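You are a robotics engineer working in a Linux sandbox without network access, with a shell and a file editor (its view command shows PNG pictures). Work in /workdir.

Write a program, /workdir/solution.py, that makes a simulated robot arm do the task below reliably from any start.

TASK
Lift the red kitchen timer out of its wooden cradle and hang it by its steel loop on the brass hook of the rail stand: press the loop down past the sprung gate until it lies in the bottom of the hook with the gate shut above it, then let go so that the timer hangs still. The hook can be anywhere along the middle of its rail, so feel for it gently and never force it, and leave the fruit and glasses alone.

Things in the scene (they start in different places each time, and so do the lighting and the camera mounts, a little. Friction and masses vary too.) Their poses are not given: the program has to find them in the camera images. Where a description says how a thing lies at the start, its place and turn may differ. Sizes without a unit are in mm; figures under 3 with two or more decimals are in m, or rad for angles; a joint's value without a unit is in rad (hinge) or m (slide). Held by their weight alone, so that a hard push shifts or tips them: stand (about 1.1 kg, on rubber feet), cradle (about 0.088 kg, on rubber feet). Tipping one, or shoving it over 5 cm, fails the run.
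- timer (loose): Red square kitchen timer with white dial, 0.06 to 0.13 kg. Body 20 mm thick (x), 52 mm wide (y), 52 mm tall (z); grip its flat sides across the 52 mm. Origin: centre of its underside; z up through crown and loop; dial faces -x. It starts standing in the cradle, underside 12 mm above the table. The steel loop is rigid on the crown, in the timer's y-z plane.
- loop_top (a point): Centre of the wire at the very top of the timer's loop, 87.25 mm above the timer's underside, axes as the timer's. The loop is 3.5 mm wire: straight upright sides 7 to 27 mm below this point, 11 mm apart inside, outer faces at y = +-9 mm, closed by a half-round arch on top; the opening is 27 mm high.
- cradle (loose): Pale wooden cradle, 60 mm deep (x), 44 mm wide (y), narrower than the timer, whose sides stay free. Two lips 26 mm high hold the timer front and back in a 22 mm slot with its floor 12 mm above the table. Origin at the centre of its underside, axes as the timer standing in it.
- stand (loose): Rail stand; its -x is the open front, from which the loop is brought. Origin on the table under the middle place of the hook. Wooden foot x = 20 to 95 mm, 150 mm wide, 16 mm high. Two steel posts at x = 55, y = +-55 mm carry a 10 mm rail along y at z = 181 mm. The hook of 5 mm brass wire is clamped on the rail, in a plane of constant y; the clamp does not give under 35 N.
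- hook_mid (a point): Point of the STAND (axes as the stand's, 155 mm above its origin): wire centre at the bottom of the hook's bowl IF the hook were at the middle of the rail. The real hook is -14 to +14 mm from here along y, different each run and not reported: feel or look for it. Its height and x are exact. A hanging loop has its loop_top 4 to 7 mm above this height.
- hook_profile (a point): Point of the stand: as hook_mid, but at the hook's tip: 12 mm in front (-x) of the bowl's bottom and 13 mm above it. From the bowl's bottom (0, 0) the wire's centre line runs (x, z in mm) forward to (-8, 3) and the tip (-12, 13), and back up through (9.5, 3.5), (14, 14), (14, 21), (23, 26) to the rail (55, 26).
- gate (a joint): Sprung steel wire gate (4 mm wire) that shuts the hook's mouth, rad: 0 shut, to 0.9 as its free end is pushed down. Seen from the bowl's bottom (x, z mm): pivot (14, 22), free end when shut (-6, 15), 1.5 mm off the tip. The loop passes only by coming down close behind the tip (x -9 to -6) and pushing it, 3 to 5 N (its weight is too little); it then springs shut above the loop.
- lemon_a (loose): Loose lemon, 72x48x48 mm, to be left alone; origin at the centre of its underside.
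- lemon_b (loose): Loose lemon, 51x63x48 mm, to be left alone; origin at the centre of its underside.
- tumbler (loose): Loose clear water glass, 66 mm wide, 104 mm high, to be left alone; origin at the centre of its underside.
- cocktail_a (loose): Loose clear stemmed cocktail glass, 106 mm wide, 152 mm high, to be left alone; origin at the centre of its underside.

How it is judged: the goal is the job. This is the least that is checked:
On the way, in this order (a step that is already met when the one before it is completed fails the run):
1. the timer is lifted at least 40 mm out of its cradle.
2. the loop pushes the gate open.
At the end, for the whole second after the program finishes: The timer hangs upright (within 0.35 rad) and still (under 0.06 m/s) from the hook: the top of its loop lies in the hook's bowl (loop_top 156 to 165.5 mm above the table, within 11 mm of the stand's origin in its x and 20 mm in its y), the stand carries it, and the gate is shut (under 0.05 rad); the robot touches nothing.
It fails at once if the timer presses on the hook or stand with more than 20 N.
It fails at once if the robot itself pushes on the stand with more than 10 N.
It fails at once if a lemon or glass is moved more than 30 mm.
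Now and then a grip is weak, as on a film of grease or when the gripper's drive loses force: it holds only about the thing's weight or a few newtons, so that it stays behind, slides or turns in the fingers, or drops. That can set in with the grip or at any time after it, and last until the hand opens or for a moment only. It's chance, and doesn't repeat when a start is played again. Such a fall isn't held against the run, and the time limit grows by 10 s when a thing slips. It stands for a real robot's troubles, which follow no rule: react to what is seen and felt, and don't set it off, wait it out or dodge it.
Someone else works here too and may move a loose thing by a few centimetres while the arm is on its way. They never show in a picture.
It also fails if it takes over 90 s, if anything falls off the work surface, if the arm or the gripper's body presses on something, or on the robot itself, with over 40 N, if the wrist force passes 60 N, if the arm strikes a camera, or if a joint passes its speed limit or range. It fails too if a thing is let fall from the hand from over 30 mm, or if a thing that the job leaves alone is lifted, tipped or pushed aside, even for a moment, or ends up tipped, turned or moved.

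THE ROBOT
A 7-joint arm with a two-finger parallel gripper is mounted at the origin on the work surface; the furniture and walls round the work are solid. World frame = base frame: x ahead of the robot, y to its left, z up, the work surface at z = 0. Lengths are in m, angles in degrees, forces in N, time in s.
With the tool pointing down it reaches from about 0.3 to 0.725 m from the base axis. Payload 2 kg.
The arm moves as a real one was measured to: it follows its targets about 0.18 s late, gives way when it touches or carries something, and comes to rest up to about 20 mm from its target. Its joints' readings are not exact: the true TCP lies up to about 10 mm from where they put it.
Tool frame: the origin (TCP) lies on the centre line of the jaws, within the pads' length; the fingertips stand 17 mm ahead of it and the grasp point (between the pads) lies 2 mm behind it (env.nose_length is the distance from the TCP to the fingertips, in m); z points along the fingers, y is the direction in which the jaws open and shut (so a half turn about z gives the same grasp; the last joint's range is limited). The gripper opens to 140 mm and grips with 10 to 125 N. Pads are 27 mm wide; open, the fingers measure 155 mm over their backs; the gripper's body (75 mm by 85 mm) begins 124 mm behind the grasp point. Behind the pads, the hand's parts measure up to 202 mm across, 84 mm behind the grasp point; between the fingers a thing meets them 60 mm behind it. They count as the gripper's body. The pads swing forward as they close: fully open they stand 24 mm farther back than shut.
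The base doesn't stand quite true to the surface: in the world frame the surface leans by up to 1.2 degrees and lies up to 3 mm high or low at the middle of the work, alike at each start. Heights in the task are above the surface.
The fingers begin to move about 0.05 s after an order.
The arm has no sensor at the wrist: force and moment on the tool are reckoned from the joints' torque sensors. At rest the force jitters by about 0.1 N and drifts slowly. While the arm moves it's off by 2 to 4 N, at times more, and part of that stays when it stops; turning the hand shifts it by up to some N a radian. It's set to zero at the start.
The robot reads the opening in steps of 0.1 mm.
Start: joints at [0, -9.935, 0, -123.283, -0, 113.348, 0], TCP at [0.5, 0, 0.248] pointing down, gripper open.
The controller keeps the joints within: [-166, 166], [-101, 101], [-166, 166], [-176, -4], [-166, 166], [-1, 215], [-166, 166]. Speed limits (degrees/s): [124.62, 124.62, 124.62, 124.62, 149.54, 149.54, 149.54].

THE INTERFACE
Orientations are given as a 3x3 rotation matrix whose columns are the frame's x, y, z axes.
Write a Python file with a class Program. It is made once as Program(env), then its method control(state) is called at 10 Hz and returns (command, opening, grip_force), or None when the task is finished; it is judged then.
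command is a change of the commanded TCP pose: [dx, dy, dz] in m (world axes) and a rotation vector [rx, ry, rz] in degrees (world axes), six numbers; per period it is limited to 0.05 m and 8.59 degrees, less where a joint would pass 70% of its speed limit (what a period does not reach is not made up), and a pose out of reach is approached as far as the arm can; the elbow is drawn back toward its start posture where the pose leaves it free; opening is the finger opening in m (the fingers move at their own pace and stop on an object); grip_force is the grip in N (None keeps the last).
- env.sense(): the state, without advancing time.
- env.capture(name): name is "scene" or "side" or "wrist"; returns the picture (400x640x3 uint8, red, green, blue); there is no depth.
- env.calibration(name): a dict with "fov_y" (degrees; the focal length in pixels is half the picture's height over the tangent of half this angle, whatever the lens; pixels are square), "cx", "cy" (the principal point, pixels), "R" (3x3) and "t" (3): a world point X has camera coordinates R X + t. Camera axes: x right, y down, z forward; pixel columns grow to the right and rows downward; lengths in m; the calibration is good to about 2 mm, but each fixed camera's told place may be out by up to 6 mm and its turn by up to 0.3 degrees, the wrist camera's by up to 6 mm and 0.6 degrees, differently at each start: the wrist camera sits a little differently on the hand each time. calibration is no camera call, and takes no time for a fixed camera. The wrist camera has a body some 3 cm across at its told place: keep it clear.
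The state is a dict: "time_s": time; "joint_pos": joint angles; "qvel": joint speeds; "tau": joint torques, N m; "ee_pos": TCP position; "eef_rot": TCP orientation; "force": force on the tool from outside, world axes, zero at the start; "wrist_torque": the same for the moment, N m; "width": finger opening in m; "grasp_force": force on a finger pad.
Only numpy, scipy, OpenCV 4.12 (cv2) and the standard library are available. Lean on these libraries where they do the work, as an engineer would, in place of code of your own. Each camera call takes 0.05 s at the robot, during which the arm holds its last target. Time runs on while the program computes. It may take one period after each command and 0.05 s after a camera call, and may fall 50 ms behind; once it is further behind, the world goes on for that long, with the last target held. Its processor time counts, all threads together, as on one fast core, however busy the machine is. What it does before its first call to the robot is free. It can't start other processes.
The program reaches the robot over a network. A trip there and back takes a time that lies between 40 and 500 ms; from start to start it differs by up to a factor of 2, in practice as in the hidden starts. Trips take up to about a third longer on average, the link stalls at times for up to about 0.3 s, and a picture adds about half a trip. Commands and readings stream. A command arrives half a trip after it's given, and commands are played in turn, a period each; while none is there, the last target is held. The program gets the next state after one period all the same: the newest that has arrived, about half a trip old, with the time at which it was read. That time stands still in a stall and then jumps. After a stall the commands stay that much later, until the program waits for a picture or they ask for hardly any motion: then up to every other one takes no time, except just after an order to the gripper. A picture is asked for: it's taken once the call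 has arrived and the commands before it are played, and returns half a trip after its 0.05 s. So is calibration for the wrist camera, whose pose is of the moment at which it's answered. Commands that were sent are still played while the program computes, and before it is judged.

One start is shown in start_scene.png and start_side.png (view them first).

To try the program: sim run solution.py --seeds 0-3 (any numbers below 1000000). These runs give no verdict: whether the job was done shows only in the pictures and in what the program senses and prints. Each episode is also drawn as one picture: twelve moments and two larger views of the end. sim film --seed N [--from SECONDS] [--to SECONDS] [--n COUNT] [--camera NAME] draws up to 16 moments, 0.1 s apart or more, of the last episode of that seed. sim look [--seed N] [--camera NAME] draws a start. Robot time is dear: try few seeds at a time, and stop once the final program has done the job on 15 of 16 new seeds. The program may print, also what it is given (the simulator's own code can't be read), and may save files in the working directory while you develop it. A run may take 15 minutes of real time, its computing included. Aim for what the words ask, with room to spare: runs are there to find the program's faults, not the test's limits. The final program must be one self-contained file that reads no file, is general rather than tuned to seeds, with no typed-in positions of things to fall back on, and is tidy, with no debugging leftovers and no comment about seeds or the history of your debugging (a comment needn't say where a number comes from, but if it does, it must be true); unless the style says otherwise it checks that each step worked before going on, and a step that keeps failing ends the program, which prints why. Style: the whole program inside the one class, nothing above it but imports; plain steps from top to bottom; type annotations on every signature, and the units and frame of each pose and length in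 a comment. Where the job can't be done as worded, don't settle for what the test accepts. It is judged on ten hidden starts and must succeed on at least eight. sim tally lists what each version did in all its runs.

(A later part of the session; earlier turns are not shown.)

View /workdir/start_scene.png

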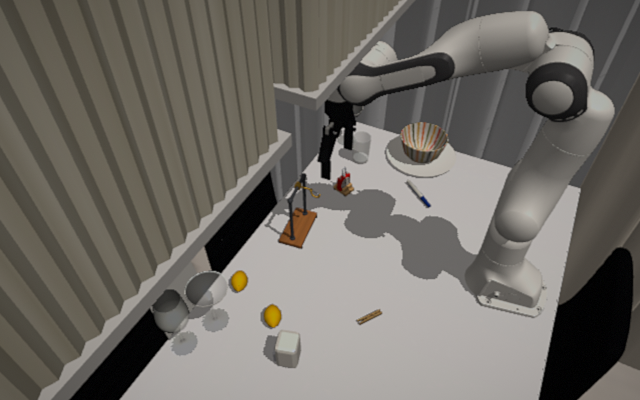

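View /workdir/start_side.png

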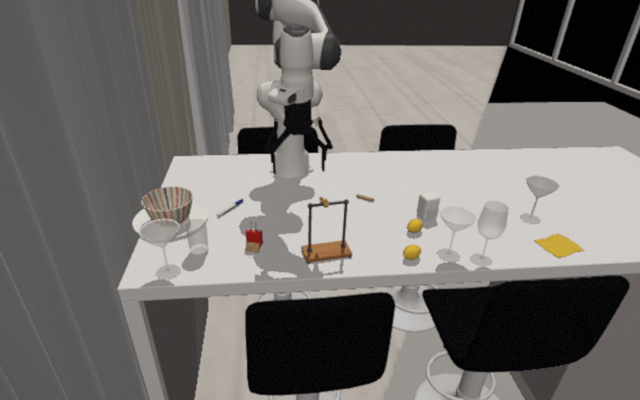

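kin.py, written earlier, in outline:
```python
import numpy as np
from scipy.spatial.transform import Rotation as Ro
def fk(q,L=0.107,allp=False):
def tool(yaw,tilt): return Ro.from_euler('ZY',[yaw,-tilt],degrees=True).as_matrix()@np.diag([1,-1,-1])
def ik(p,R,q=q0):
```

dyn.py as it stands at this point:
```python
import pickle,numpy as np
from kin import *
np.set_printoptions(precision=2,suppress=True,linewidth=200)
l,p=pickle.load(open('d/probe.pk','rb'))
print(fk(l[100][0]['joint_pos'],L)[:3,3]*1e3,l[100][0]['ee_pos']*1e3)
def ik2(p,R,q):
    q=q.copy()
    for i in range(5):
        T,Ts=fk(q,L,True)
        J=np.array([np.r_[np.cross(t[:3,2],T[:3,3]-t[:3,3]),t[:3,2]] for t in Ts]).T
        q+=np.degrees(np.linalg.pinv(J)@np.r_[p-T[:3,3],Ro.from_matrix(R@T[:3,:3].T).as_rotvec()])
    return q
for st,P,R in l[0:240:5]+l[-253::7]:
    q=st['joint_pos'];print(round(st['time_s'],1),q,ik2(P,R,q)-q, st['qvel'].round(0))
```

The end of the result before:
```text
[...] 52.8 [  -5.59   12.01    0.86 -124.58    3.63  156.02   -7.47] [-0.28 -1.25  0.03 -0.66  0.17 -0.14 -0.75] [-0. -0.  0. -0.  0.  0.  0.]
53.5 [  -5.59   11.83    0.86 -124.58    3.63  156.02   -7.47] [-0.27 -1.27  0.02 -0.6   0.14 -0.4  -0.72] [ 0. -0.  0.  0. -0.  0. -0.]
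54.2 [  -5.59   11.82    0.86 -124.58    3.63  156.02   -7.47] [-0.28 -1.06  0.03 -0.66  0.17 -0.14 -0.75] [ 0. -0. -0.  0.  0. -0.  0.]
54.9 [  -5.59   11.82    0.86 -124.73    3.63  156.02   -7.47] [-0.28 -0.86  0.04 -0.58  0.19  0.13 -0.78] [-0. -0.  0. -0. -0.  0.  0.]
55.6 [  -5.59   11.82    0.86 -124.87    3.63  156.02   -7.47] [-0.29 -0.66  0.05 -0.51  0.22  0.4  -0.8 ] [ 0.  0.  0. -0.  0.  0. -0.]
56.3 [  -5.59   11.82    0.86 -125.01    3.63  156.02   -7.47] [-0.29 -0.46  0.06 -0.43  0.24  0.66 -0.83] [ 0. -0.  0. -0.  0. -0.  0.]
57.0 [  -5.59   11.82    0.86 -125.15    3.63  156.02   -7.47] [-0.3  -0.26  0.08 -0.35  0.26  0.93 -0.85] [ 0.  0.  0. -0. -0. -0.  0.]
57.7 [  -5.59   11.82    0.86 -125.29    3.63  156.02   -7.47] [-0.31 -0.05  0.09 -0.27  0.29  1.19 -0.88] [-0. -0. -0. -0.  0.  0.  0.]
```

```bash
cd /workdir; cat > dyn2.py <<'E'
import pickle,numpy as np,sys
from kin import *
from scipy.optimize import least_squares
np.set_printoptions(precision=2,suppress=True,linewidth=200)
l,p=pickle.load(open('d/probe.pk','rb'))
def jac(q,LL):
    T,Ts=fk(q,LL,True)
    return T,np.array([np.r_[np.cross(t[:3,2],T[:3,3]-t[:3,3]),t[:3,2]] for t in Ts]).T
def ik2(p,R,q):
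    q=q.copy()
    for i in range(4):
        T,J=jac(q,L)
        q+=np.degrees(np.linalg.pinv(J)@np.r_[p-T[:3,3],Ro.from_matrix(R@T[:3,:3].T).as_rotvec()])
    return q
rows=[]
for i in range(3,len(l)-1):
    st,P,R=l[i];q=st['joint_pos']
    if np.abs(l[i-2][1]-P).max()>1e-9 : continue
    v=(l[i+1][0]['joint_pos']-l[i-1][0]['joint_pos'])/max(1e-3,l[i+1][0]['time_s']-l[i-1][0]['time_s'])
    rows.append((np.radians(ik2(P,R,q)-q),np.radians(v),jac(q,.107)[1]))
dq,v,J=map(np.array,zip(*rows))
mv=(np.abs(v)>np.radians(.12))&(np.abs(v)<np.radians(3))
print(mv.sum(0),(mv&(v>0)).sum(0))
Kq=np.array([40,30,50,25,35,25,10.])
def f(x,show=False):
    K=np.diag(Kq)+np.einsum('nki,k,nkj->nij',J,np.repeat(x[:2],3),J)
    tau=np.einsum('nij,nj->ni',K,dq-x[2]*v);r=[]
    for j in range(7):
        m=mv[:,j];A=np.c_[np.sign(v[m,j]),np.ones(m.sum())];c=np.linalg.lstsq(A,tau[m,j],rcond=None)[0];e=(tau[m,j]-A@c)
        if show:print(j+1,c,e.std().round(3), np.percentile(tau[~mv[:,j]&(abs(v[:,j])<.01),j],[2,98]))
        if j in(1,3,5):r.append(e/abs(c[0]))
    return np.concatenate(r)
for x in ([750,15,.18],[400,15,.18],[0,0,.18]): print(x,f(np.array(x),1).std())
x=least_squares(f,[400,15,.18],x_scale=[100,5,.05],loss='soft_l1',f_scale=.1).x;print(x,f(x,1).std())
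E
python3 dyn2.py
```

```text
[101  66  95  65  19  41  34] [24 32 85 24  4 29 30]
1 [ 0.5  -0.19] 0.364 [-1.48  1.45]
2 [ 1.38 -2.19] 0.558 [-4.72 -0.43]
3 [-0.16  0.21] 0.397 [-1.67  1.31]
4 [1.04 1.74] 0.326 [0.18 2.9 ]
5 [0.58 0.61] 0.17 [-0.33  1.  ]
6 [0.61 0.54] 0.083 [0.32 1.29]
7 [ 0.29 -0.11] 0.058 [-0.39  0.21]
[750, 15, 0.18] 0.32257016323207155
1 [ 0.24 -0.17] 0.241 [-0.86  0.88]
2 [ 0.94 -1.39] 0.29 [-2.98 -0.31]
3 [-0.08  0.24] 0.218 [-0.95  0.89]
4 [0.72 1.09] 0.195 [0.03 1.85]
5 [0.57 0.61] 0.164 [-0.33  0.99]
6 [0.69 0.34] 0.028 [0.18 1.07]
7 [ 0.29 -0.11] 0.058 [-0.39  0.21]
[400, 15, 0.18] 0.25537262319264853
1 [ 0.04 -0.15] 0.139 [-0.34  0.27]
2 [ 0.45 -0.2 ] 0.136 [-0.71  0.29]
3 [-0.08  0.26] 0.204 [-0.15  0.55]
4 [0.35 0.08] 0.099 [-0.53  0.44]
5 [0.54 0.58] 0.154 [-0.3   0.97]
6 [ 0.57 -0.01] 0.082 [-0.08  0.68]
7 [ 0.21 -0.12] 0.05 [-0.31  0.14]
[0, 0, 0.18] 0.26859431725802346
1 [ 0.15 -0.17] 0.155 [-0.54  0.49]
2 [ 0.7  -0.68] 0.114 [-1.5  -0.11]
3 [0.06 0.26] 0.153 [-0.41  0.63]
4 [0.54 0.48] 0.103 [-0.15  0.95]
5 [0.74 0.55] 0.112 [-0.32  0.99]
6 [0.74 0.15] 0.065 [0.04 0.92]
7 [ 0.29 -0.11] 0.037 [-0.36  0.18]
[123.76  10.37  -0.01] 0.16154343512348324
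```

```bash
cd /workdir; cat > vis.py <<'E'
import numpy as np, cv2, itertools
from scipy.spatial.transform import Rotation as Ro
from scipy.optimize import least_squares
D=dict(tr=4.,dr=23.,dz=26.,dx=11.5,by=18.,bz=55.,br=3.,fr=3.,fz=3.,pr=5.,ball=8.,cr=10.,cl=8.,tip=3.,piv=3.,pl=5.)
def pose(R,p):
    T=np.eye(4);T[:3,:3]=R;T[:3,3]=p;return T
def box(x,y,z,r=0):
    return np.array(list(itertools.product(*[(a+r,b-r) for a,b in (x,y,z)])),float)
def drum(c,ax,r,h):
    a=np.linspace(0,2*np.pi,32,endpoint=False)
    ring=np.roll(np.c_[0*a,np.cos(a),np.sin(a)],ax,1)*r+c
    return np.r_[ring-np.eye(3)[ax]*h,ring+np.eye(3)[ax]*h]
def wire(col,pts,r): return [(col,np.array(pts[i:i+2],float),r) for i in range(len(pts)-1)]
def timer(d=D):
    a=np.linspace(0,np.pi,7)
    loop=[(0,7.25,61)]+[(0,7.25*np.cos(t),80+7.25*np.sin(t)) for t in a]+[(0,-7.25,61)]
    return [('red',box((-10,10),(-26,26),(0,52),d['tr']),d['tr']),('white',drum((-(d['dx']+10)/2,0,d['dz']),0,d['dr'],(d['dx']-10)/2),0)]+[('white',drum((0,s*d['by'],(52+d['bz'])/2),2,d['br'],(d['bz']-52)/2),0) for s in(1,-1)]+[('none',drum((0,0,55),2,5,3),0)]+wire('steel',loop,1.75)
def cradle():
    return [('none',box((-21,-11),(-23,23),(0,27)),0)]
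def stand(hy,d=D):
    H=np.array([0,hy,155.])
    P=[('wood',box((20,95),(-75,75),(d['fz'],16),d['fr']),d['fr'])]
    for s in(1,-1): P+=[('steel',np.array([(55,55*s,25),(55,55*s,181.)]),d['pr']),('steel',np.array([(55,55*s,181.)]),d['ball']),('none',drum((55,55*s,19),2,9,5),0)]
    P+=[('steel',np.array([(55,-55,181),(55,55,181.)]),5)]
    pr=[(-12,13),(-8,3),(0,0),(9.5,3.5),(14,14),(14,21),(23,26),(55,26)]
    P+=wire('brass',[H+(x,0,z) for x,z in pr],2.5)
    P+=[('brass',np.array([H+(-12,0,13)]),d['tip']),('brass',drum(H+(14,0,22),1,d['piv'],d['pl']),0),('brass',drum(H+(55,0,26),1,d['cr'],d['cl']),0),('brass',drum(H+(55,0,38),2,4.5,5),0)]
    P+=[('none',np.array([H+(12,0,21.3),H+(-6,0,15)]),2)]
    return P
def channels(im):
    im=im.astype(np.float32);s=im[::8,::8].reshape(-1,3);g=s[(s.min(1)>60)&(s.min(1)>.75*s.max(1))].mean(0)
    r,g,b=cv2.split(im*(g.mean()/g));
    red=np.maximum(r-g-1.0*np.maximum(g-b,0),0)
    return dict(red=red,white=-red,wood=np.maximum(r-b,0),brass=np.maximum(g-b-.7*np.abs(r-g),0),steel=(r+g+b)/3)
def cam(c):
    f=200/np.tan(np.radians(c['fov_y']/2));return f,np.array([c['cx'],c['cy']]),pose(c['R'],c['t'])
ang=np.linspace(0,2*np.pi,32,endpoint=False);DIRS=np.c_[np.cos(ang),np.sin(ang)]
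def outline(pts,r,T):
    X=pts*1e-3@T[:3,:3].T+T[:3,3];X[:,2]=np.maximum(X[:,2],.01);u=X[:,:2]/X[:,2:]
    k=np.argmax(u@DIRS.T,0);N=np.c_[DIRS,-(u[k]*DIRS).sum(1)]
    return X[k]+r*1e-3*N/np.linalg.norm(N,axis=1)[:,None]
def proj(X,f,c): return X[:,:2]/X[:,2:]*f+c
def samples(parts,T,f,c,occ=()):
    outs=[outline(p,r,T) for _,p,r in parts];polys=[proj(o,f,c) for o in outs]
    res=[]
    for i,(col,_,_) in enumerate(parts):
        if col=='none':continue
        o=np.r_[outs[i],outs[i][:1]];u=np.r_[polys[i],polys[i][:1]];e=np.diff(u,axis=0);ln=np.linalg.norm(e,axis=1)+1e-9;cs=np.r_[0,np.cumsum(ln)]
        s=np.arange(1,min(cs[-1],3000),2.);k=np.searchsorted(cs,s)-1;w=((s-cs[k])/ln[k])[:,None]
        X=1/((1-w)/o[k,2:]+w/o[k+1,2:]);uv=u[k]+w*e[k];X=np.c_[(uv-c)/f,np.ones(len(s))]*X
        n=np.c_[e[k,1],-e[k,0]]/ln[k,None]
        res.append((X,uv,n,np.full(len(s),i)))
    X,uv,n,idx=[np.concatenate(a) for a in zip(*res)]
    cols=np.array([p[0] for p in parts])[idx]
    ok=(uv>4).all(1)&(uv<(636,396)).all(1)
    for j,pl in enumerate(polys+list(occ)):
        h=(pl@DIRS.T).max(0);ins=((uv+n)@DIRS.T-h).max(1)<0
        if not ins.any():continue
        e=np.roll(pl,-1,0)-pl;ins[ins]=(((uv+n)[ins,None]-pl)*np.c_[e[:,1],-e[:,0]]).sum(2).max(1)<1e-6
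        ok&=~(ins&((idx<j)|((cols==parts[min(j,len(parts)-1)][0])&(idx!=j))))
    return ((X-T[:3,3])@T[:3,:3])[ok],uv[ok],n[ok],cols[ok],idx[ok]
def edges(ch,uv,n,cols,rng):
    s=np.arange(-rng-2,rng+2.01,.5);P=(uv[:,None]+n[:,None]*s[:,None]).astype(np.float32);pr=np.zeros(P.shape[:2],np.float32)
    for k in set(cols): m=cols==k;pr[m]=cv2.remap(ch[k],P[m],None,cv2.INTER_LINEAR,borderMode=cv2.BORDER_REPLICATE)
    d=pr[:,:-4]-pr[:,4:];st=cols=='steel';d[st]=abs(d[st]);s=s[2:-2]
    big=np.maximum(abs(pr[:,:-4]),abs(pr[:,4:]))
    sc=d/(big+20)*np.exp(-.5*(s/(rng+1))**2)
    k=np.argmax(sc[:,2:-2],1)+2;r=np.arange(len(k));ok=(sc[r,k]>.15)&(k>2)&(k<len(s)-3)
    for _ in range(2): k=np.clip(k+np.argmax(d[r[:,None],k[:,None]+[-1,0,1]],1)-1,2,len(s)-3)
    a,b,c=d[r,k-1],d[r,k],d[r,k+1]
    off=s[k]+.5*np.clip(.5*(a-c)/np.minimum(a-2*b+c,-1e-3),-1,1)
    return off,ok
def delta(x,c): 
    R=Ro.from_rotvec(x[3:6]).as_matrix();return pose(R,x[:3]+c-R@c)
def fit(ch,C,model,T0,hy,sig,cen,ranges=(8,5,3,2,2),occ=()):
    f,c,W=C;x=np.zeros(7);sig=np.array(sig)
    for rng in ranges:
        parts=model(hy+x[6]*1e3)
        X,uv,n,cols,idx=samples(parts,W@T0@delta(x,cen),f,c,occ);off,ok=edges(ch,uv,n,cols,rng)
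        br=(cols=='brass')[:,None]*[0,1.,0];X=X-br*x[6];tg=((uv*n).sum(1)+off)
        def res(x):
            T=W@T0@delta(x,cen);return (proj((X+br*x[6])@T[:3,:3].T+T[:3,3],f,c)*n).sum(1)-tg
        for it in range(4):
            r=res(x);J=np.array([(res(x+1e-5*e)-r)/1e-5 for e in np.eye(7)]).T
            w=ok/(1+(r/(rng/4))**2)
            A=J.T@(J*w[:,None])+np.diag(sig**-2.);x=x-np.linalg.solve(A,J.T@(w*r)+x/sig**2)
    r=res(x);good=ok&(abs(r)<1)
    return T0@delta(x,cen),hy+x[6]*1e3,dict(q={str(k):round(good[cols==k].mean(),2) for k in set(cols)},uv=uv,good=good,r=r,n=n,sd=np.sqrt(np.diag(np.linalg.inv(A))),cols=cols,idx=idx,ok=ok)
def draw(im,infos,z=5,size=900):
    uv=np.concatenate([i['uv'] for i in infos]);a=np.maximum(uv.min(0)-10,0).astype(int);w=int((uv.max(0)-a).max()+10);z=size/w
    o=cv2.warpAffine(np.ascontiguousarray(im[...,::-1]),np.array([[z,0,-a[0]*z],[0,z,-a[1]*z]]),(size,size),flags=cv2.INTER_CUBIC)
    for i in infos:
        for p,g in zip(i['uv'],i['good']): cv2.circle(o,tuple(((p-a)*z).round().astype(int)),2,(0,255,0) if g else (255,0,255),-1)
    return o[::-1,::-1]
E
cat > t1.py <<'E'
from vis import *
import pickle,time
np.set_printoptions(precision=2,suppress=True,linewidth=200)
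l,p=pickle.load(open('d/probe.pk','rb'));w=[x for x in p if x[0]=='wrist']
def show(T,c): return (T@np.r_[c,1])[:3]*1e3,Ro.from_matrix(T[:3,:3]).as_euler('xyz',True)
S=pose(Ro.from_euler('z',-4,True).as_matrix(),(.503,.036,0));hy=10;O=[]
for i,(n,im,c,st) in enumerate(w):
    t=time.time();T,h,inf=fit(channels(im),cam(c),lambda h:stand(h),S,hy,[.02]*3+[.03,.03,.2,.01],np.array([0,0,.16]),(12,8,5,3,2,2))
    print(i,*show(T,[0,h*1e-3,.155]),round(h,1),inf['q'],inf['sd']*1e3,time.time()-t)
    if i==0:S,hy=T,h
    if i in(0,3,6,7):O.append(draw(im,[inf],size=700))
S=pose(np.eye(3),(.66,-.053,.012))
for i in (7,8):
    n,im,c,st=w[i];T,h,inf=fit(channels(im),cam(c),lambda h:timer()+cradle(),S,0,[.02]*3+[.03,.03,.2,.01],np.array([0,0,.04]),(12,8,5,3,2,2))
    print(i,*show(T,[0,0,.08725]),inf['q'],inf['sd']*1e3);O.append(draw(im,[inf],size=700))
cv2.imwrite('d/m.png',np.vstack([np.hstack(O[:3]),np.hstack(O[3:])]))
E
python3 t1.py
```

View /workdir/d/m.png

```text
0 [509.17  52.5  150.12] [-0.68 -2.53 -5.09] 16.5 {'brass': np.float64(0.29), 'steel': np.float64(0.59), 'wood': np.float64(0.86)} [0.43 0.32 0.82 2.47 1.51 2.92 0.38] 0.05095219612121582
1 [507.48  51.45 154.68] [-0.66 -2.72 -5.22] 14.3 {'brass': np.float64(0.26), 'steel': np.float64(0.58), 'wood': np.float64(0.85)} [0.45 0.35 0.7  2.4  1.71 3.42 0.38] 0.046950578689575195
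2 [507.36  51.66 154.94] [-0.93 -2.65 -5.25] 13.9 {'brass': np.float64(0.28), 'steel': np.float64(0.55), 'wood': np.float64(0.84)} [0.41 0.3  0.58 2.04 1.62 3.03 0.33] 0.04978632926940918
3 [507.48  51.76 156.25] [-0.38 -2.82 -5.  ] 15.6 {'brass': np.float64(0.26), 'steel': np.float64(0.33), 'wood': np.float64(0.79)} [0.68 0.49 0.63 3.16 2.38 3.7  0.41] 0.05115985870361328
4 [509.22  51.22 149.3 ] [ 0.9  -4.59 -4.31] 15.1 {'brass': np.float64(0.16), 'steel': np.float64(0.23), 'wood': np.float64(0.59)} [0.66 0.43 0.64 2.96 2.8  4.92 0.43] 0.05243563652038574
5 [507.47  50.45 163.55] [-0.3  -1.45 -4.98] 13.1 {'brass': np.float64(0.3), 'steel': np.float64(0.34), 'wood': np.float64(0.64)} [0.54 0.45 0.82 2.74 4.52 5.07 0.49] 0.05488276481628418
6 [508.31  47.3  155.53] [-1.28 -2.75 -5.76] 9.9 {'brass': np.float64(0.16), 'steel': np.float64(0.59), 'wood': np.float64(0.85)} [0.47 0.34 0.34 2.28 2.01 3.37 0.37] 0.052056074142456055
7 [507.38  50.03 161.87] [ 0.92 -1.35 -5.62] 13.8 {'brass': np.float64(0.04), 'steel': np.float64(0.36), 'wood': np.float64(0.94)} [0.11 0.18 0.38 1.3  0.84 1.3  0.38] 0.06709003448486328
8 [503.26  49.14 159.81] [ 2.61 -2.83 -5.96] 16.5 {'brass': np.float64(0.0), 'steel': np.float64(0.28), 'wood': np.float64(0.74)} [ 0.11  0.15  0.29  0.92  0.91  1.47 10.  ] 0.08275008201599121
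7 [668.99 -55.44  91.49] [-0.27 -2.43 -0.78] {'red': np.float64(0.58), 'white': np.float64(0.04), 'steel': np.float64(0.23)} [ 1.38  0.21  2.24  9.98 12.98 23.04 10.  ]
8 [665.5  -54.66  93.9 ] [-0.47 -4.2  -9.17] {'red': np.float64(0.54), 'white': np.float64(0.03), 'steel': np.float64(0.23)} [ 1.05  0.16  1.57  7.11 13.18 21.19 10.  ]
```

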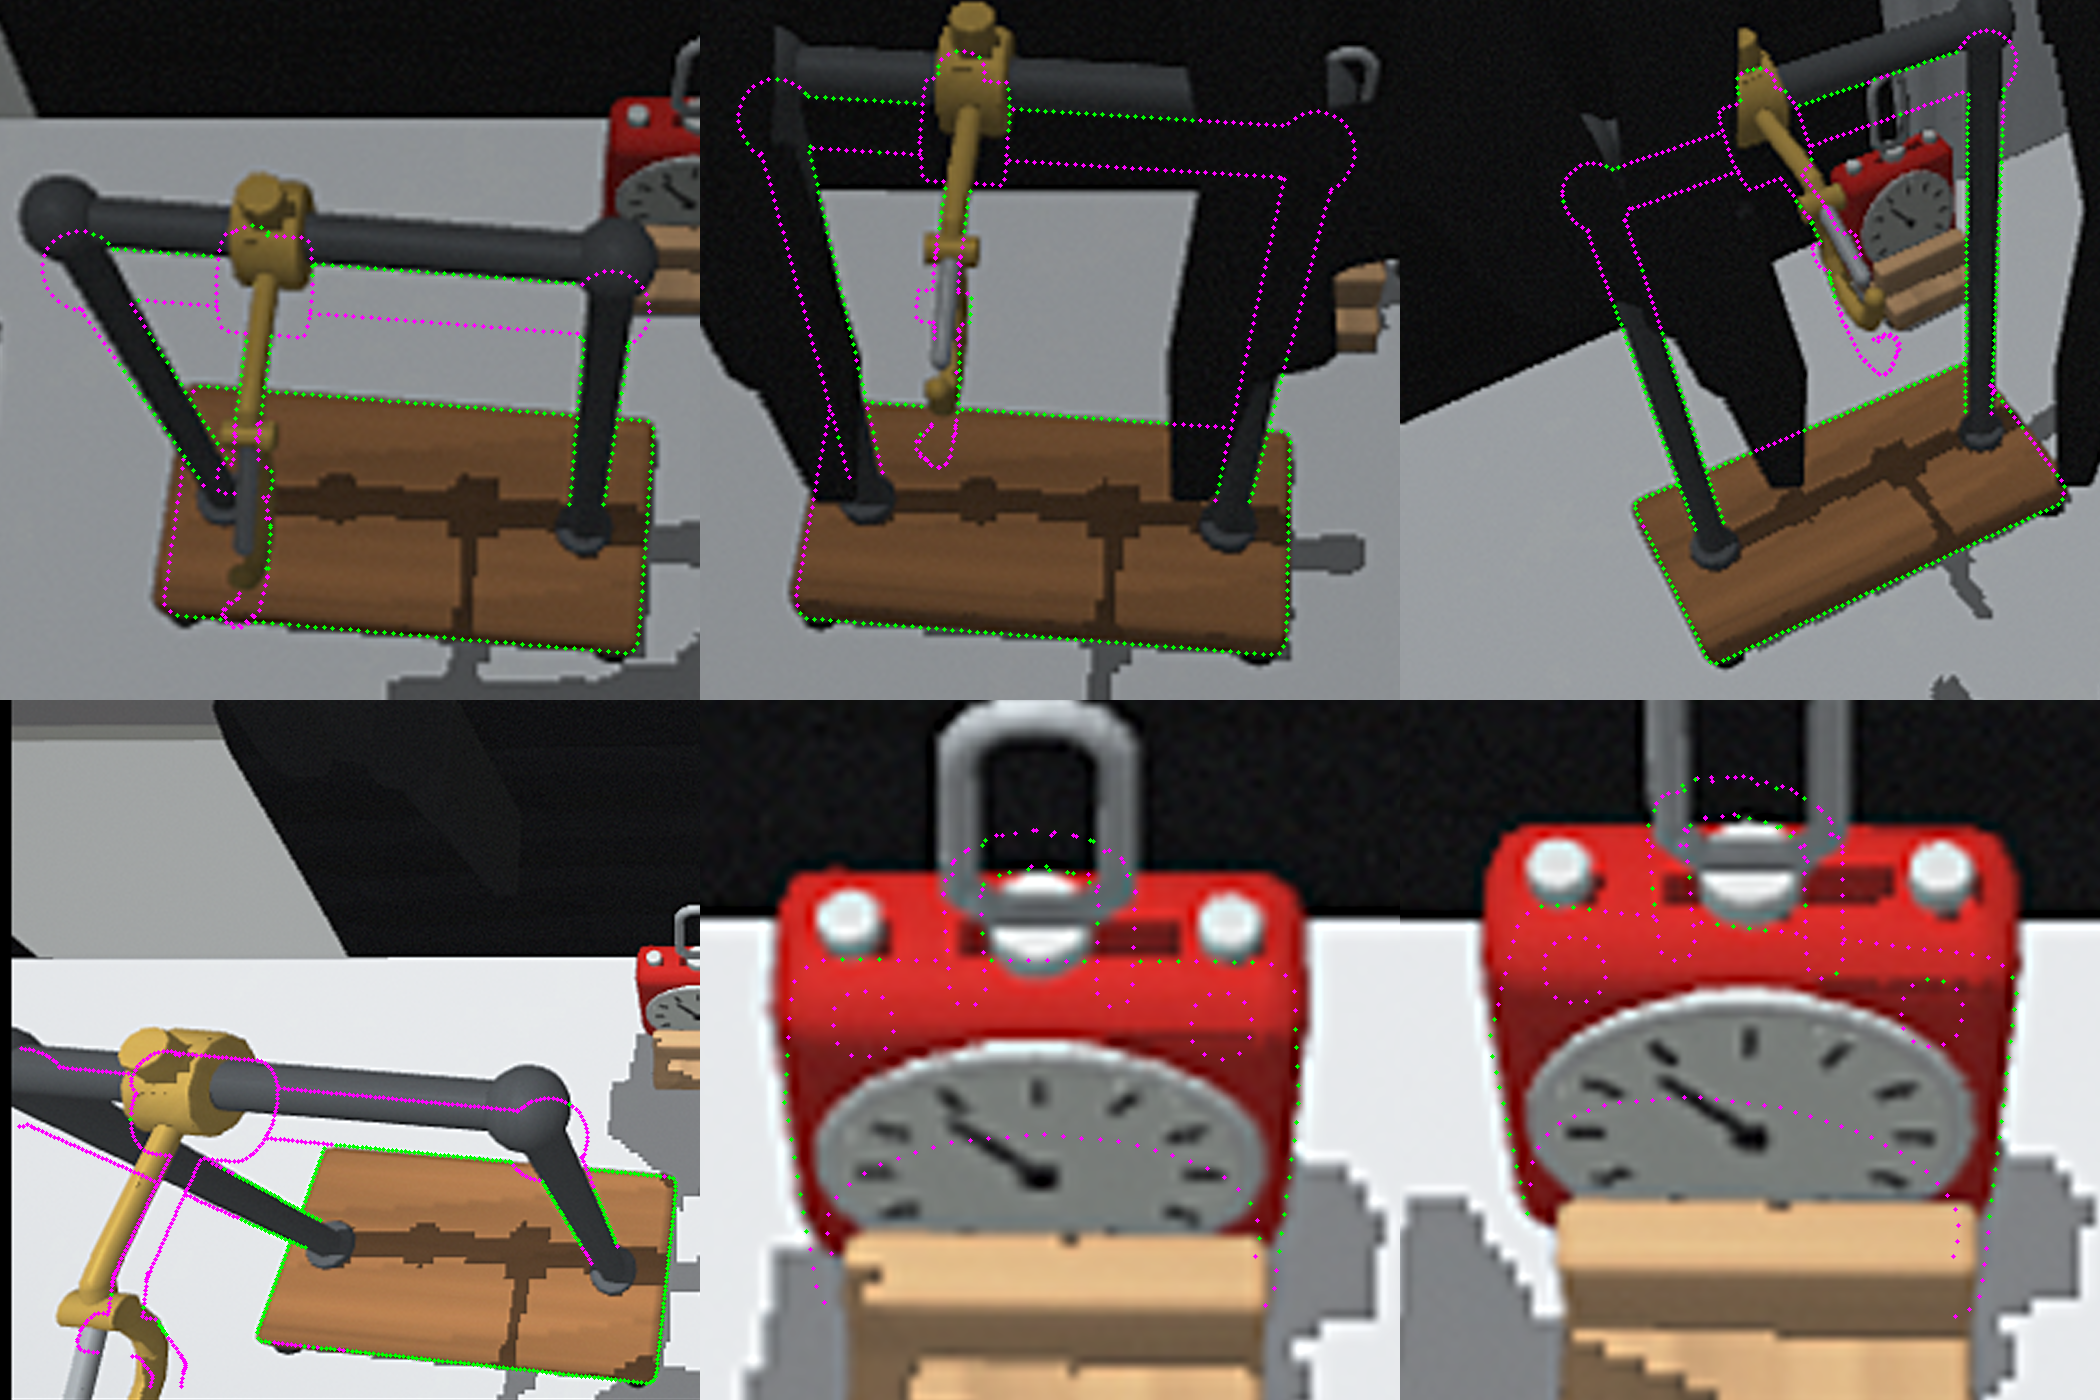

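```bash
cd /workdir; cat >> vis.py <<'E'
def match(ch,C,parts,T,col,R):
    f,c,W=C;t=np.zeros((400,640),np.float32)
    for k,p,r in parts:
        pl=proj(outline(p,r,W@T),f,c);cv2.fillConvexPoly(t,np.round(pl*8).astype(np.int32),float(k==col),shift=3)
    x,y,w,h=cv2.boundingRect(t.astype(np.uint8))
    if w==0:return -1,np.zeros(2)
    m=np.clip(ch[col]/(ch['steel']+10)*3,0,1);m=cv2.copyMakeBorder(m,R+6,R+6,R+6,R+6,cv2.BORDER_CONSTANT,value=0)
    t=np.pad(t[y:y+h,x:x+w],6)
    s=cv2.matchTemplate(m[y:y+h+2*R+12,x:x+w+2*R+12],t,cv2.TM_CCOEFF_NORMED);_,b,_,l=cv2.minMaxLoc(s)
    return b,np.array(l)-R
def slide(C,T,pt,sh):
    f,c,W=C;X=(T@np.r_[pt,1]);u=proj((W@X)[None,:3],f,c)[0]+sh;Wi=np.linalg.inv(W);d=Wi[:3,:3]@np.r_[(u-c)/f,1];o=Wi[:3,3]
    return o+d*(X[2]-o[2])/d[2]-X[:3]
E
sed -i 's/        br=(cols==/        ok\&=(cols!="steel")|(rng<=3)\n        br=(cols==/' vis.py
cat > t1.py <<'E'
from vis import *
import pickle,time
np.set_printoptions(precision=2,suppress=True,linewidth=200,legacy='1.25')
l,p=pickle.load(open('d/probe.pk','rb'));w=[x for x in p if x[0]=='wrist']
def show(T,c): return (T@np.r_[c,1])[:3]*1e3,Ro.from_matrix(T[:3,:3]).as_euler('xyz',True)
S=pose(Ro.from_euler('z',-5,True).as_matrix(),(.503,.036,0));hy=13;O=[]
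CH=[channels(x[1]) for x in w];C=[cam(x[2]) for x in w]
SS={};TT={}
for i in range(9):
    T=S.copy()
    if i<7: T[:3,3]+=slide(C[i],T,[.03,0,.17],match(CH[i],C[i],stand(hy),T,'brass',40)[1])
    T,h,inf=fit(CH[i],C[i],lambda h:stand(h),T,hy,[.02]*3+[.03,.03,.2,.01],np.array([0,0,.16]),(8,5,3,2,2))
    print(i,*show(T,[0,h*1e-3,.155]),round(h,1),inf['q'],inf['sd']*1e3)
    if i==3:S,hy=T,h
    SS[i]=T,h
    if i in(0,3,6,7):O.append(draw(w[i][1],[inf],size=700))
for i in (7,8):
    T=pose(np.eye(3),(.66,-.053,.012));T[:3,3]+=slide(C[i],T,[0,0,.04],match(CH[i],C[i],timer()+cradle(),T,'red',40)[1])
    T,h,inf=fit(CH[i],C[i],lambda h:timer()+cradle(),T,0,[.02]*3+[.03,.03,.2,.01],np.array([0,0,.04]),(5,3,2,2));TT[i]=T
    print(i,*show(T,[0,0,.08725]),inf['q'],inf['sd']*1e3);O.append(draw(w[i][1],[inf],size=700))
cv2.imwrite('d/m.png',np.vstack([np.hstack(O[:3]),np.hstack(O[3:])]))
E
python3 t1.py
```

View /workdir/d/m.png

```text
0 [511.88  49.13 165.65] [-0.61  0.27 -4.96] 13.2 {'wood': 0.97, 'steel': 0.95, 'brass': 0.71} [0.27 0.25 0.5  1.81 1.3  2.49 0.29]
1 [511.53  49.6  166.72] [-0.34  0.43 -5.03] 13.3 {'wood': 0.99, 'steel': 0.65, 'brass': 0.75} [0.41 0.32 0.56 2.   1.55 3.17 0.35]
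2 [510.86  49.81 167.36] [-0.38  0.36 -5.05] 13.1 {'wood': 0.99, 'steel': 0.67, 'brass': 0.68} [0.31 0.27 0.39 1.64 1.34 2.84 0.29]
3 [511.34  49.81 167.64] [-0.06  0.57 -4.85] 14.3 {'wood': 0.86, 'steel': 0.42, 'brass': 0.67} [0.5  0.44 0.42 2.61 1.82 3.29 0.43]
4 [508.79  49.99 169.23] [-0.34  0.34 -5.23] 12.8 {'wood': 0.7, 'steel': 0.29, 'brass': 0.97} [0.53 0.39 0.37 2.3  1.66 4.39 0.39]
5 [508.71  50.11 168.59] [-0.39  0.23 -5.47] 12.3 {'wood': 0.64, 'steel': 0.33, 'brass': 0.98} [0.51 0.45 0.36 2.75 1.68 4.87 0.49]
6 [509.77  48.67 169.  ] [-0.12  0.59 -4.91] 13.2 {'wood': 0.85, 'steel': 0.72, 'brass': 0.65} [0.35 0.29 0.24 1.84 1.4  2.88 0.3 ]
7 [510.82  52.32 165.71] [-0.59  0.13 -5.07] 13.5 {'wood': 0.98, 'steel': 0.88, 'brass': 0.5} [0.08 0.12 0.22 0.88 0.54 0.85 0.18]
8 [510.74  54.44 165.92] [-0.67  0.18 -5.08] 15.2 {'wood': 0.96, 'steel': 0.86, 'brass': 0.56} [0.08 0.09 0.16 0.61 0.56 0.69 0.18]
7 [672.74 -54.97 106.91] [-0.61  1.47 -1.52] {'white': 1.0, 'red': 0.98, 'steel': 0.87} [ 0.83  0.13  1.31  4.71  8.35 10.99 10.  ]
8 [672.19 -54.71 108.18] [-0.63  1.64 -1.49] {'white': 0.98, 'red': 0.96, 'steel': 0.92} [ 0.64  0.1   0.87  3.63  7.63  9.31 10.  ]
```

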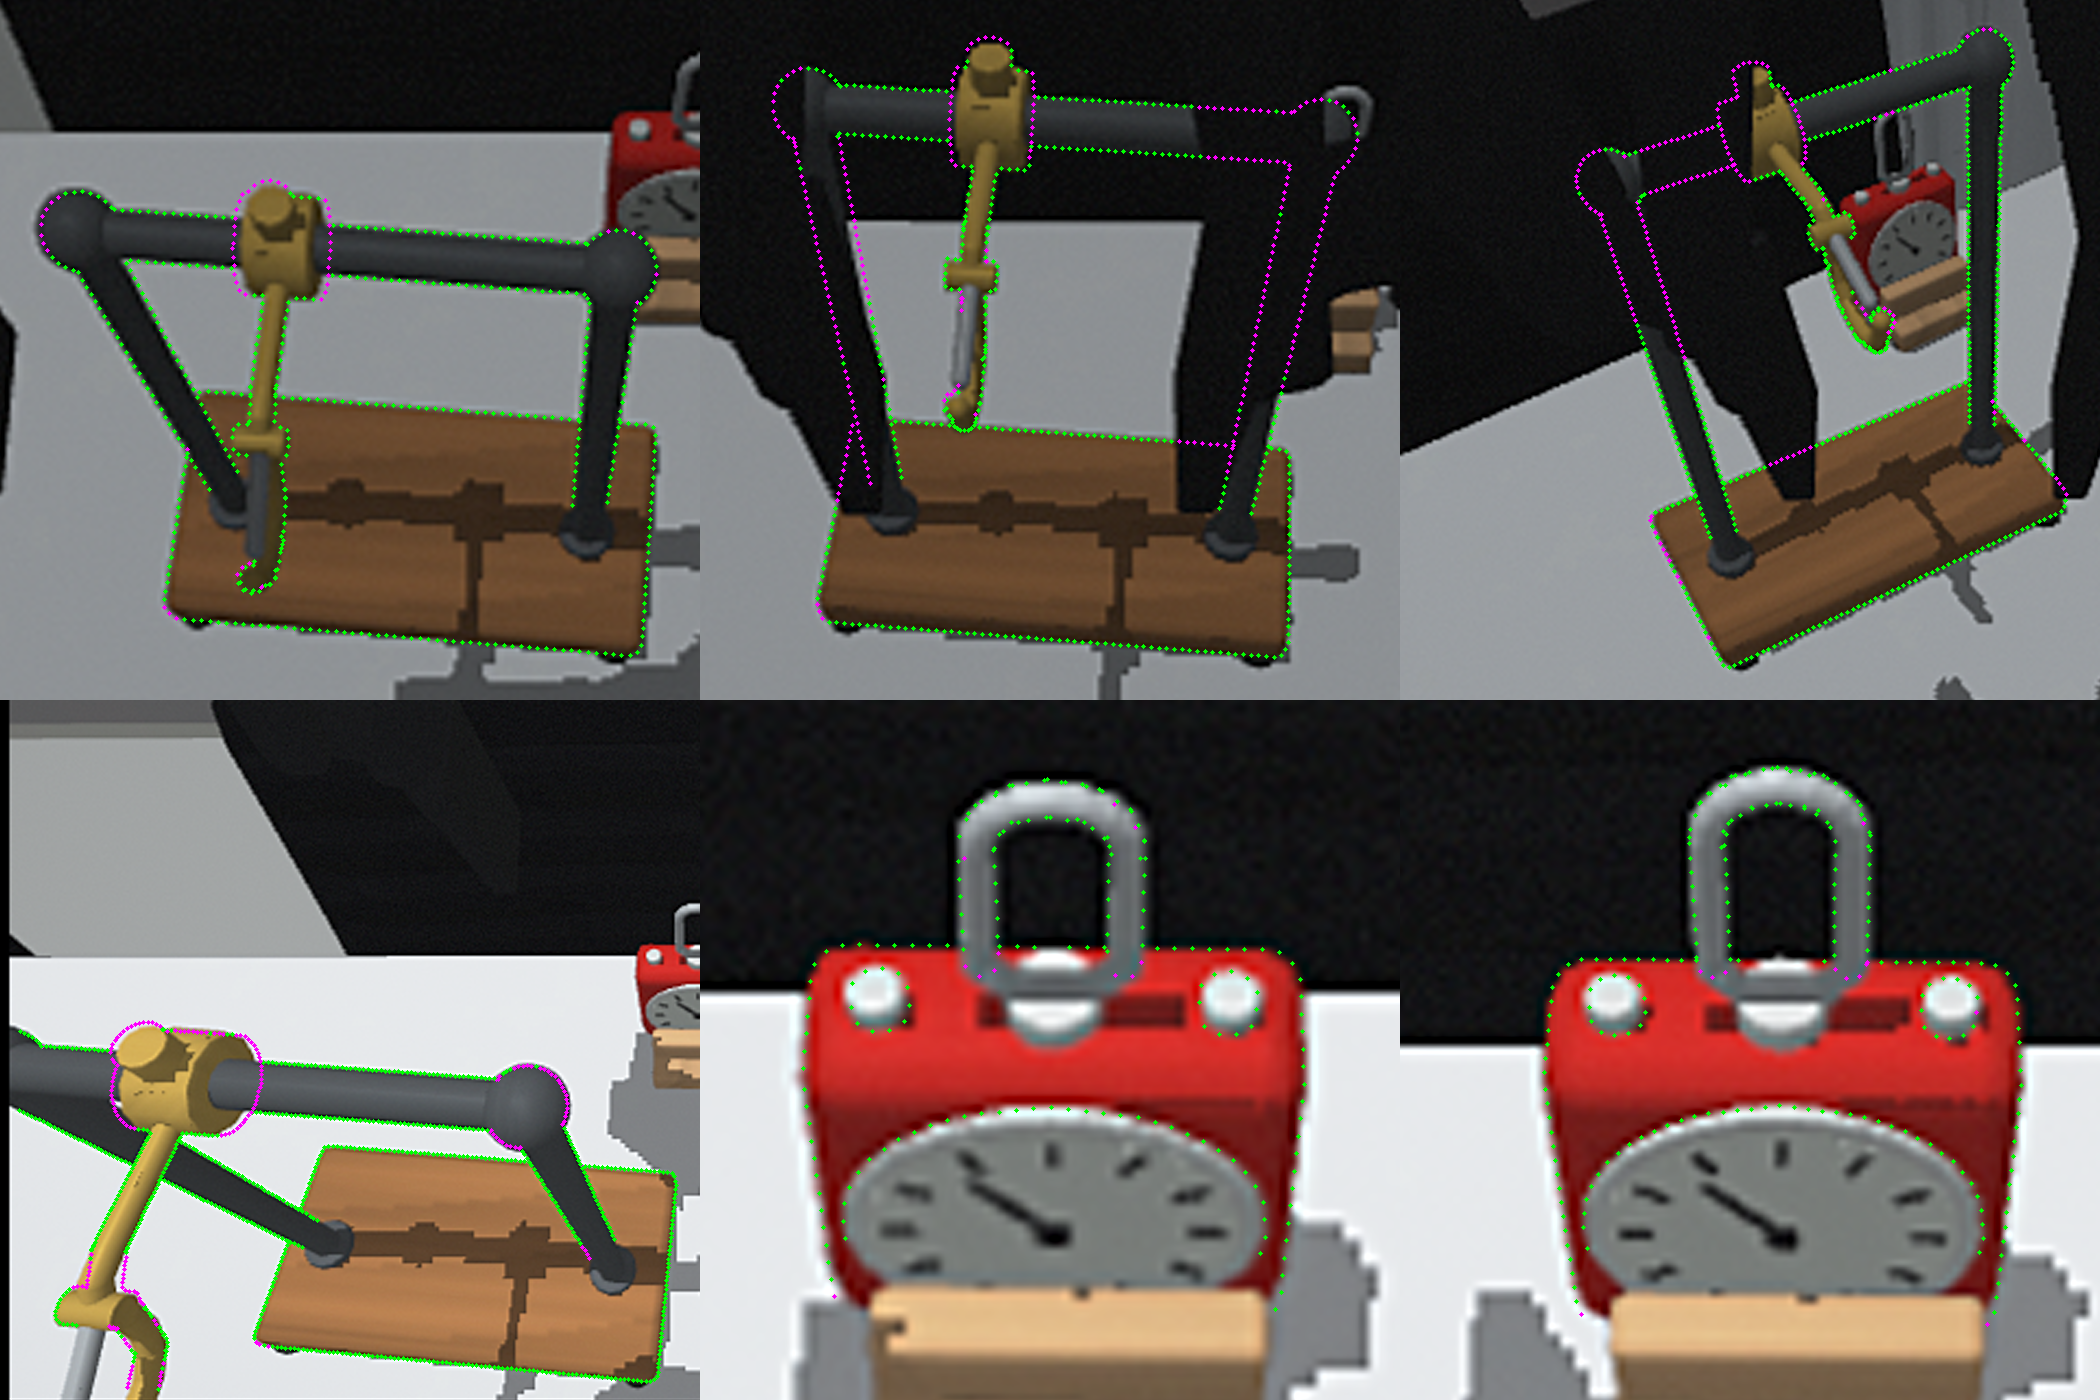

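```bash
cd /workdir; python3 - <<'E'
s=open('vis.py').read()
s=s.replace("pl=5.)","pl=5.,kz=42.,kr=4.5,sr=2.5)").replace("drum(H+(55,0,38),2,4.5,5)","drum(H+(55,0,d['kz']-4),2,d['kr'],4)")
s=s.replace("P+=wire('brass',[H+(x,0,z) for x,z in pr],2.5)","P+=wire('brass',[H+(x,0,z) for x,z in pr[:6]],2.5)+wire('brass',[H+(x,0,z) for x,z in pr[5:]],d['sr'])")
open('vis.py','w').write(s)
E
cat > t2.py <<'E'
exec(open('t1.py').read())
def cs():
    e=0
    for i in (0,2,6,7,8):
        T,h,inf=fit(CH[i],C[i],lambda h:stand(h),*SS[i],[.02]*3+[.03,.03,.2,.01],np.array([0,0,.16]),(3,3));SS[i]=T,h
        e+=np.where(inf['ok'],np.log1p(np.minimum(inf['r']**2,9)/.25),3.6).mean()
    return e
def ct():
    e=0
    for i in (7,8):
        T,h,inf=fit(CH[i],C[i],lambda h:timer()+cradle(),TT[i],0,[.02]*3+[.03,.03,.2,.01],np.array([0,0,.04]),(2,2));TT[i]=T
        e+=np.where(inf['ok'],np.log1p(np.minimum(inf['r']**2,9)/.25),3.6).mean()
    return e
for cost,keys in((cs,'cl cr ball kz kr sr pr fr fz tip piv pl'),(ct,'tr dr dz dx by bz br')):
  for step in (1,.5,.5,.25,.25):
    for k in keys.split():
        v=D[k];r=[]
        for s in(-step,0,step): D[k]=v+s;r.append(cost())
        D[k]=v+step*(np.argmin(r)-1)
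    print(min(r),D)
exec(open('t1.py').read().replace('from vis import *',''))
E
python3 t2.py | tail -22
```

```text
8 [672.19 -54.71 108.18] [-0.63  1.64 -1.49] {'red': 0.96, 'white': 0.98, 'steel': 0.92} [ 0.64  0.1   0.87  3.63  7.63  9.31 10.  ]
3.3403585716561794 {'tr': 4.0, 'dr': 23.0, 'dz': 26.0, 'dx': 11.5, 'by': 18.0, 'bz': 55.0, 'br': 3.0, 'fr': 4.0, 'fz': 3.0, 'pr': 5.0, 'ball': 9.0, 'cr': 10.0, 'cl': 7.0, 'tip': 2.0, 'piv': 3.0, 'pl': 5.0, 'kz': 41.0, 'kr': 4.5, 'sr': 2.5}
2.7492698527621693 {'tr': 4.0, 'dr': 23.0, 'dz': 26.0, 'dx': 11.5, 'by': 18.0, 'bz': 55.0, 'br': 3.0, 'fr': 4.5, 'fz': 2.5, 'pr': 5.0, 'ball': 8.5, 'cr': 10.0, 'cl': 6.5, 'tip': 1.5, 'piv': 3.0, 'pl': 5.0, 'kz': 41.5, 'kr': 4.5, 'sr': 2.5}
2.7389833582150107 {'tr': 4.0, 'dr': 23.0, 'dz': 26.0, 'dx': 11.5, 'by': 18.0, 'bz': 55.0, 'br': 3.0, 'fr': 4.5, 'fz': 2.0, 'pr': 5.0, 'ball': 8.5, 'cr': 10.0, 'cl': 6.5, 'tip': 1.5, 'piv': 3.0, 'pl': 5.0, 'kz': 41.5, 'kr': 4.5, 'sr': 2.5}
2.6739084598555363 {'tr': 4.0, 'dr': 23.0, 'dz': 26.0, 'dx': 11.5, 'by': 18.0, 'bz': 55.0, 'br': 3.0, 'fr': 4.75, 'fz': 1.75, 'pr': 5.0, 'ball': 8.5, 'cr': 10.0, 'cl': 6.5, 'tip': 1.25, 'piv': 3.0, 'pl': 4.75, 'kz': 41.25, 'kr': 4.5, 'sr': 2.5}
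2.6508613486814565 {'tr': 4.0, 'dr': 23.0, 'dz': 26.0, 'dx': 11.5, 'by': 18.0, 'bz': 55.0, 'br': 3.0, 'fr': 4.75, 'fz': 1.5, 'pr': 5.0, 'ball': 8.5, 'cr': 10.25, 'cl': 6.25, 'tip': 1.5, 'piv': 3.0, 'pl': 4.75, 'kz': 41.5, 'kr': 4.5, 'sr': 2.5}
0.6575823486759034 {'tr': 5.0, 'dr': 23.0, 'dz': 26.0, 'dx': 11.5, 'by': 18.0, 'bz': 55.0, 'br': 3.0, 'fr': 4.75, 'fz': 1.5, 'pr': 5.0, 'ball': 8.5, 'cr': 10.25, 'cl': 6.25, 'tip': 1.5, 'piv': 3.0, 'pl': 4.75, 'kz': 41.5, 'kr': 4.5, 'sr': 2.5}
0.655936596882237 {'tr': 5.0, 'dr': 23.0, 'dz': 26.0, 'dx': 11.5, 'by': 18.0, 'bz': 55.0, 'br': 3.0, 'fr': 4.75, 'fz': 1.5, 'pr': 5.0, 'ball': 8.5, 'cr': 10.25, 'cl': 6.25, 'tip': 1.5, 'piv': 3.0, 'pl': 4.75, 'kz': 41.5, 'kr': 4.5, 'sr': 2.5}
0.6597737382472287 {'tr': 5.0, 'dr': 23.0, 'dz': 26.0, 'dx': 11.5, 'by': 18.0, 'bz': 55.0, 'br': 3.0, 'fr': 4.75, 'fz': 1.5, 'pr': 5.0, 'ball': 8.5, 'cr': 10.25, 'cl': 6.25, 'tip': 1.5, 'piv': 3.0, 'pl': 4.75, 'kz': 41.5, 'kr': 4.5, 'sr': 2.5}
0.6250442673745293 {'tr': 5.0, 'dr': 22.75, 'dz': 26.25, 'dx': 11.75, 'by': 18.25, 'bz': 55.0, 'br': 3.0, 'fr': 4.75, 'fz': 1.5, 'pr': 5.0, 'ball': 8.5, 'cr': 10.25, 'cl': 6.25, 'tip': 1.5, 'piv': 3.0, 'pl': 4.75, 'kz': 41.5, 'kr': 4.5, 'sr': 2.5}
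0.6253719940516456 {'tr': 5.25, 'dr': 22.75, 'dz': 26.25, 'dx': 11.75, 'by': 18.25, 'bz': 55.0, 'br': 3.25, 'fr': 4.75, 'fz': 1.5, 'pr': 5.0, 'ball': 8.5, 'cr': 10.25, 'cl': 6.25, 'tip': 1.5, 'piv': 3.0, 'pl': 4.75, 'kz': 41.5, 'kr': 4.5, 'sr': 2.5}
0 [511.64  49.07 166.11] [-0.65  0.15 -5.04] 13.0 {'wood': 0.99, 'steel': 0.99, 'brass': 0.93} [0.24 0.21 0.43 1.56 1.15 2.09 0.23]
1 [510.73  49.67 167.86] [-0.46  0.22 -5.11] 13.1 {'wood': 0.99, 'steel': 0.63, 'brass': 0.93} [0.39 0.29 0.53 1.85 1.52 2.95 0.31]
2 [510.35  49.85 168.03] [-0.45  0.2  -5.06] 13.0 {'wood': 0.99, 'steel': 0.7, 'brass': 0.93} [0.3  0.24 0.37 1.49 1.28 2.52 0.25]
3 [509.95  49.74 168.69] [-0.47  0.2  -5.13] 12.9 {'wood': 0.89, 'steel': 0.48, 'brass': 0.95} [0.44 0.33 0.37 2.   1.65 2.94 0.29]
4 [508.08  49.91 169.67] [-0.41  0.07 -5.37] 12.5 {'wood': 0.72, 'steel': 0.27, 'brass': 0.98} [0.55 0.41 0.39 2.32 1.78 4.44 0.4 ]
5 [508.01  50.05 169.17] [-0.5  -0.01 -5.65] 11.9 {'wood': 0.65, 'steel': 0.34, 'brass': 0.98} [0.52 0.44 0.38 2.64 1.77 4.93 0.48]
6 [509.72  48.57 168.87] [-0.32  0.39 -5.12] 12.7 {'wood': 0.92, 'steel': 0.73, 'brass': 0.8} [0.34 0.27 0.23 1.64 1.45 2.77 0.26]
7 [510.57  51.78 166.52] [-0.47  0.05 -5.16] 13.1 {'wood': 1.0, 'steel': 0.99, 'brass': 0.79} [0.06 0.09 0.19 0.67 0.47 0.72 0.14]
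8 [510.27  52.42 166.71] [-0.51  0.06 -5.18] 13.5 {'wood': 0.99, 'steel': 0.99, 'brass': 0.52} [0.07 0.07 0.14 0.46 0.49 0.63 0.16]
7 [671.14 -54.97 108.98] [-0.59  0.65 -1.36] {'red': 0.98, 'white': 1.0, 'steel': 0.91} [ 0.81  0.12  1.29  4.42  7.96 10.32 10.  ]
8 [670.25 -54.71 110.2 ] [-0.59  0.59 -1.62] {'red': 1.0, 'white': 1.0, 'steel': 0.92} [ 0.61  0.09  0.82  3.29  7.01  8.85 10.  ]
```

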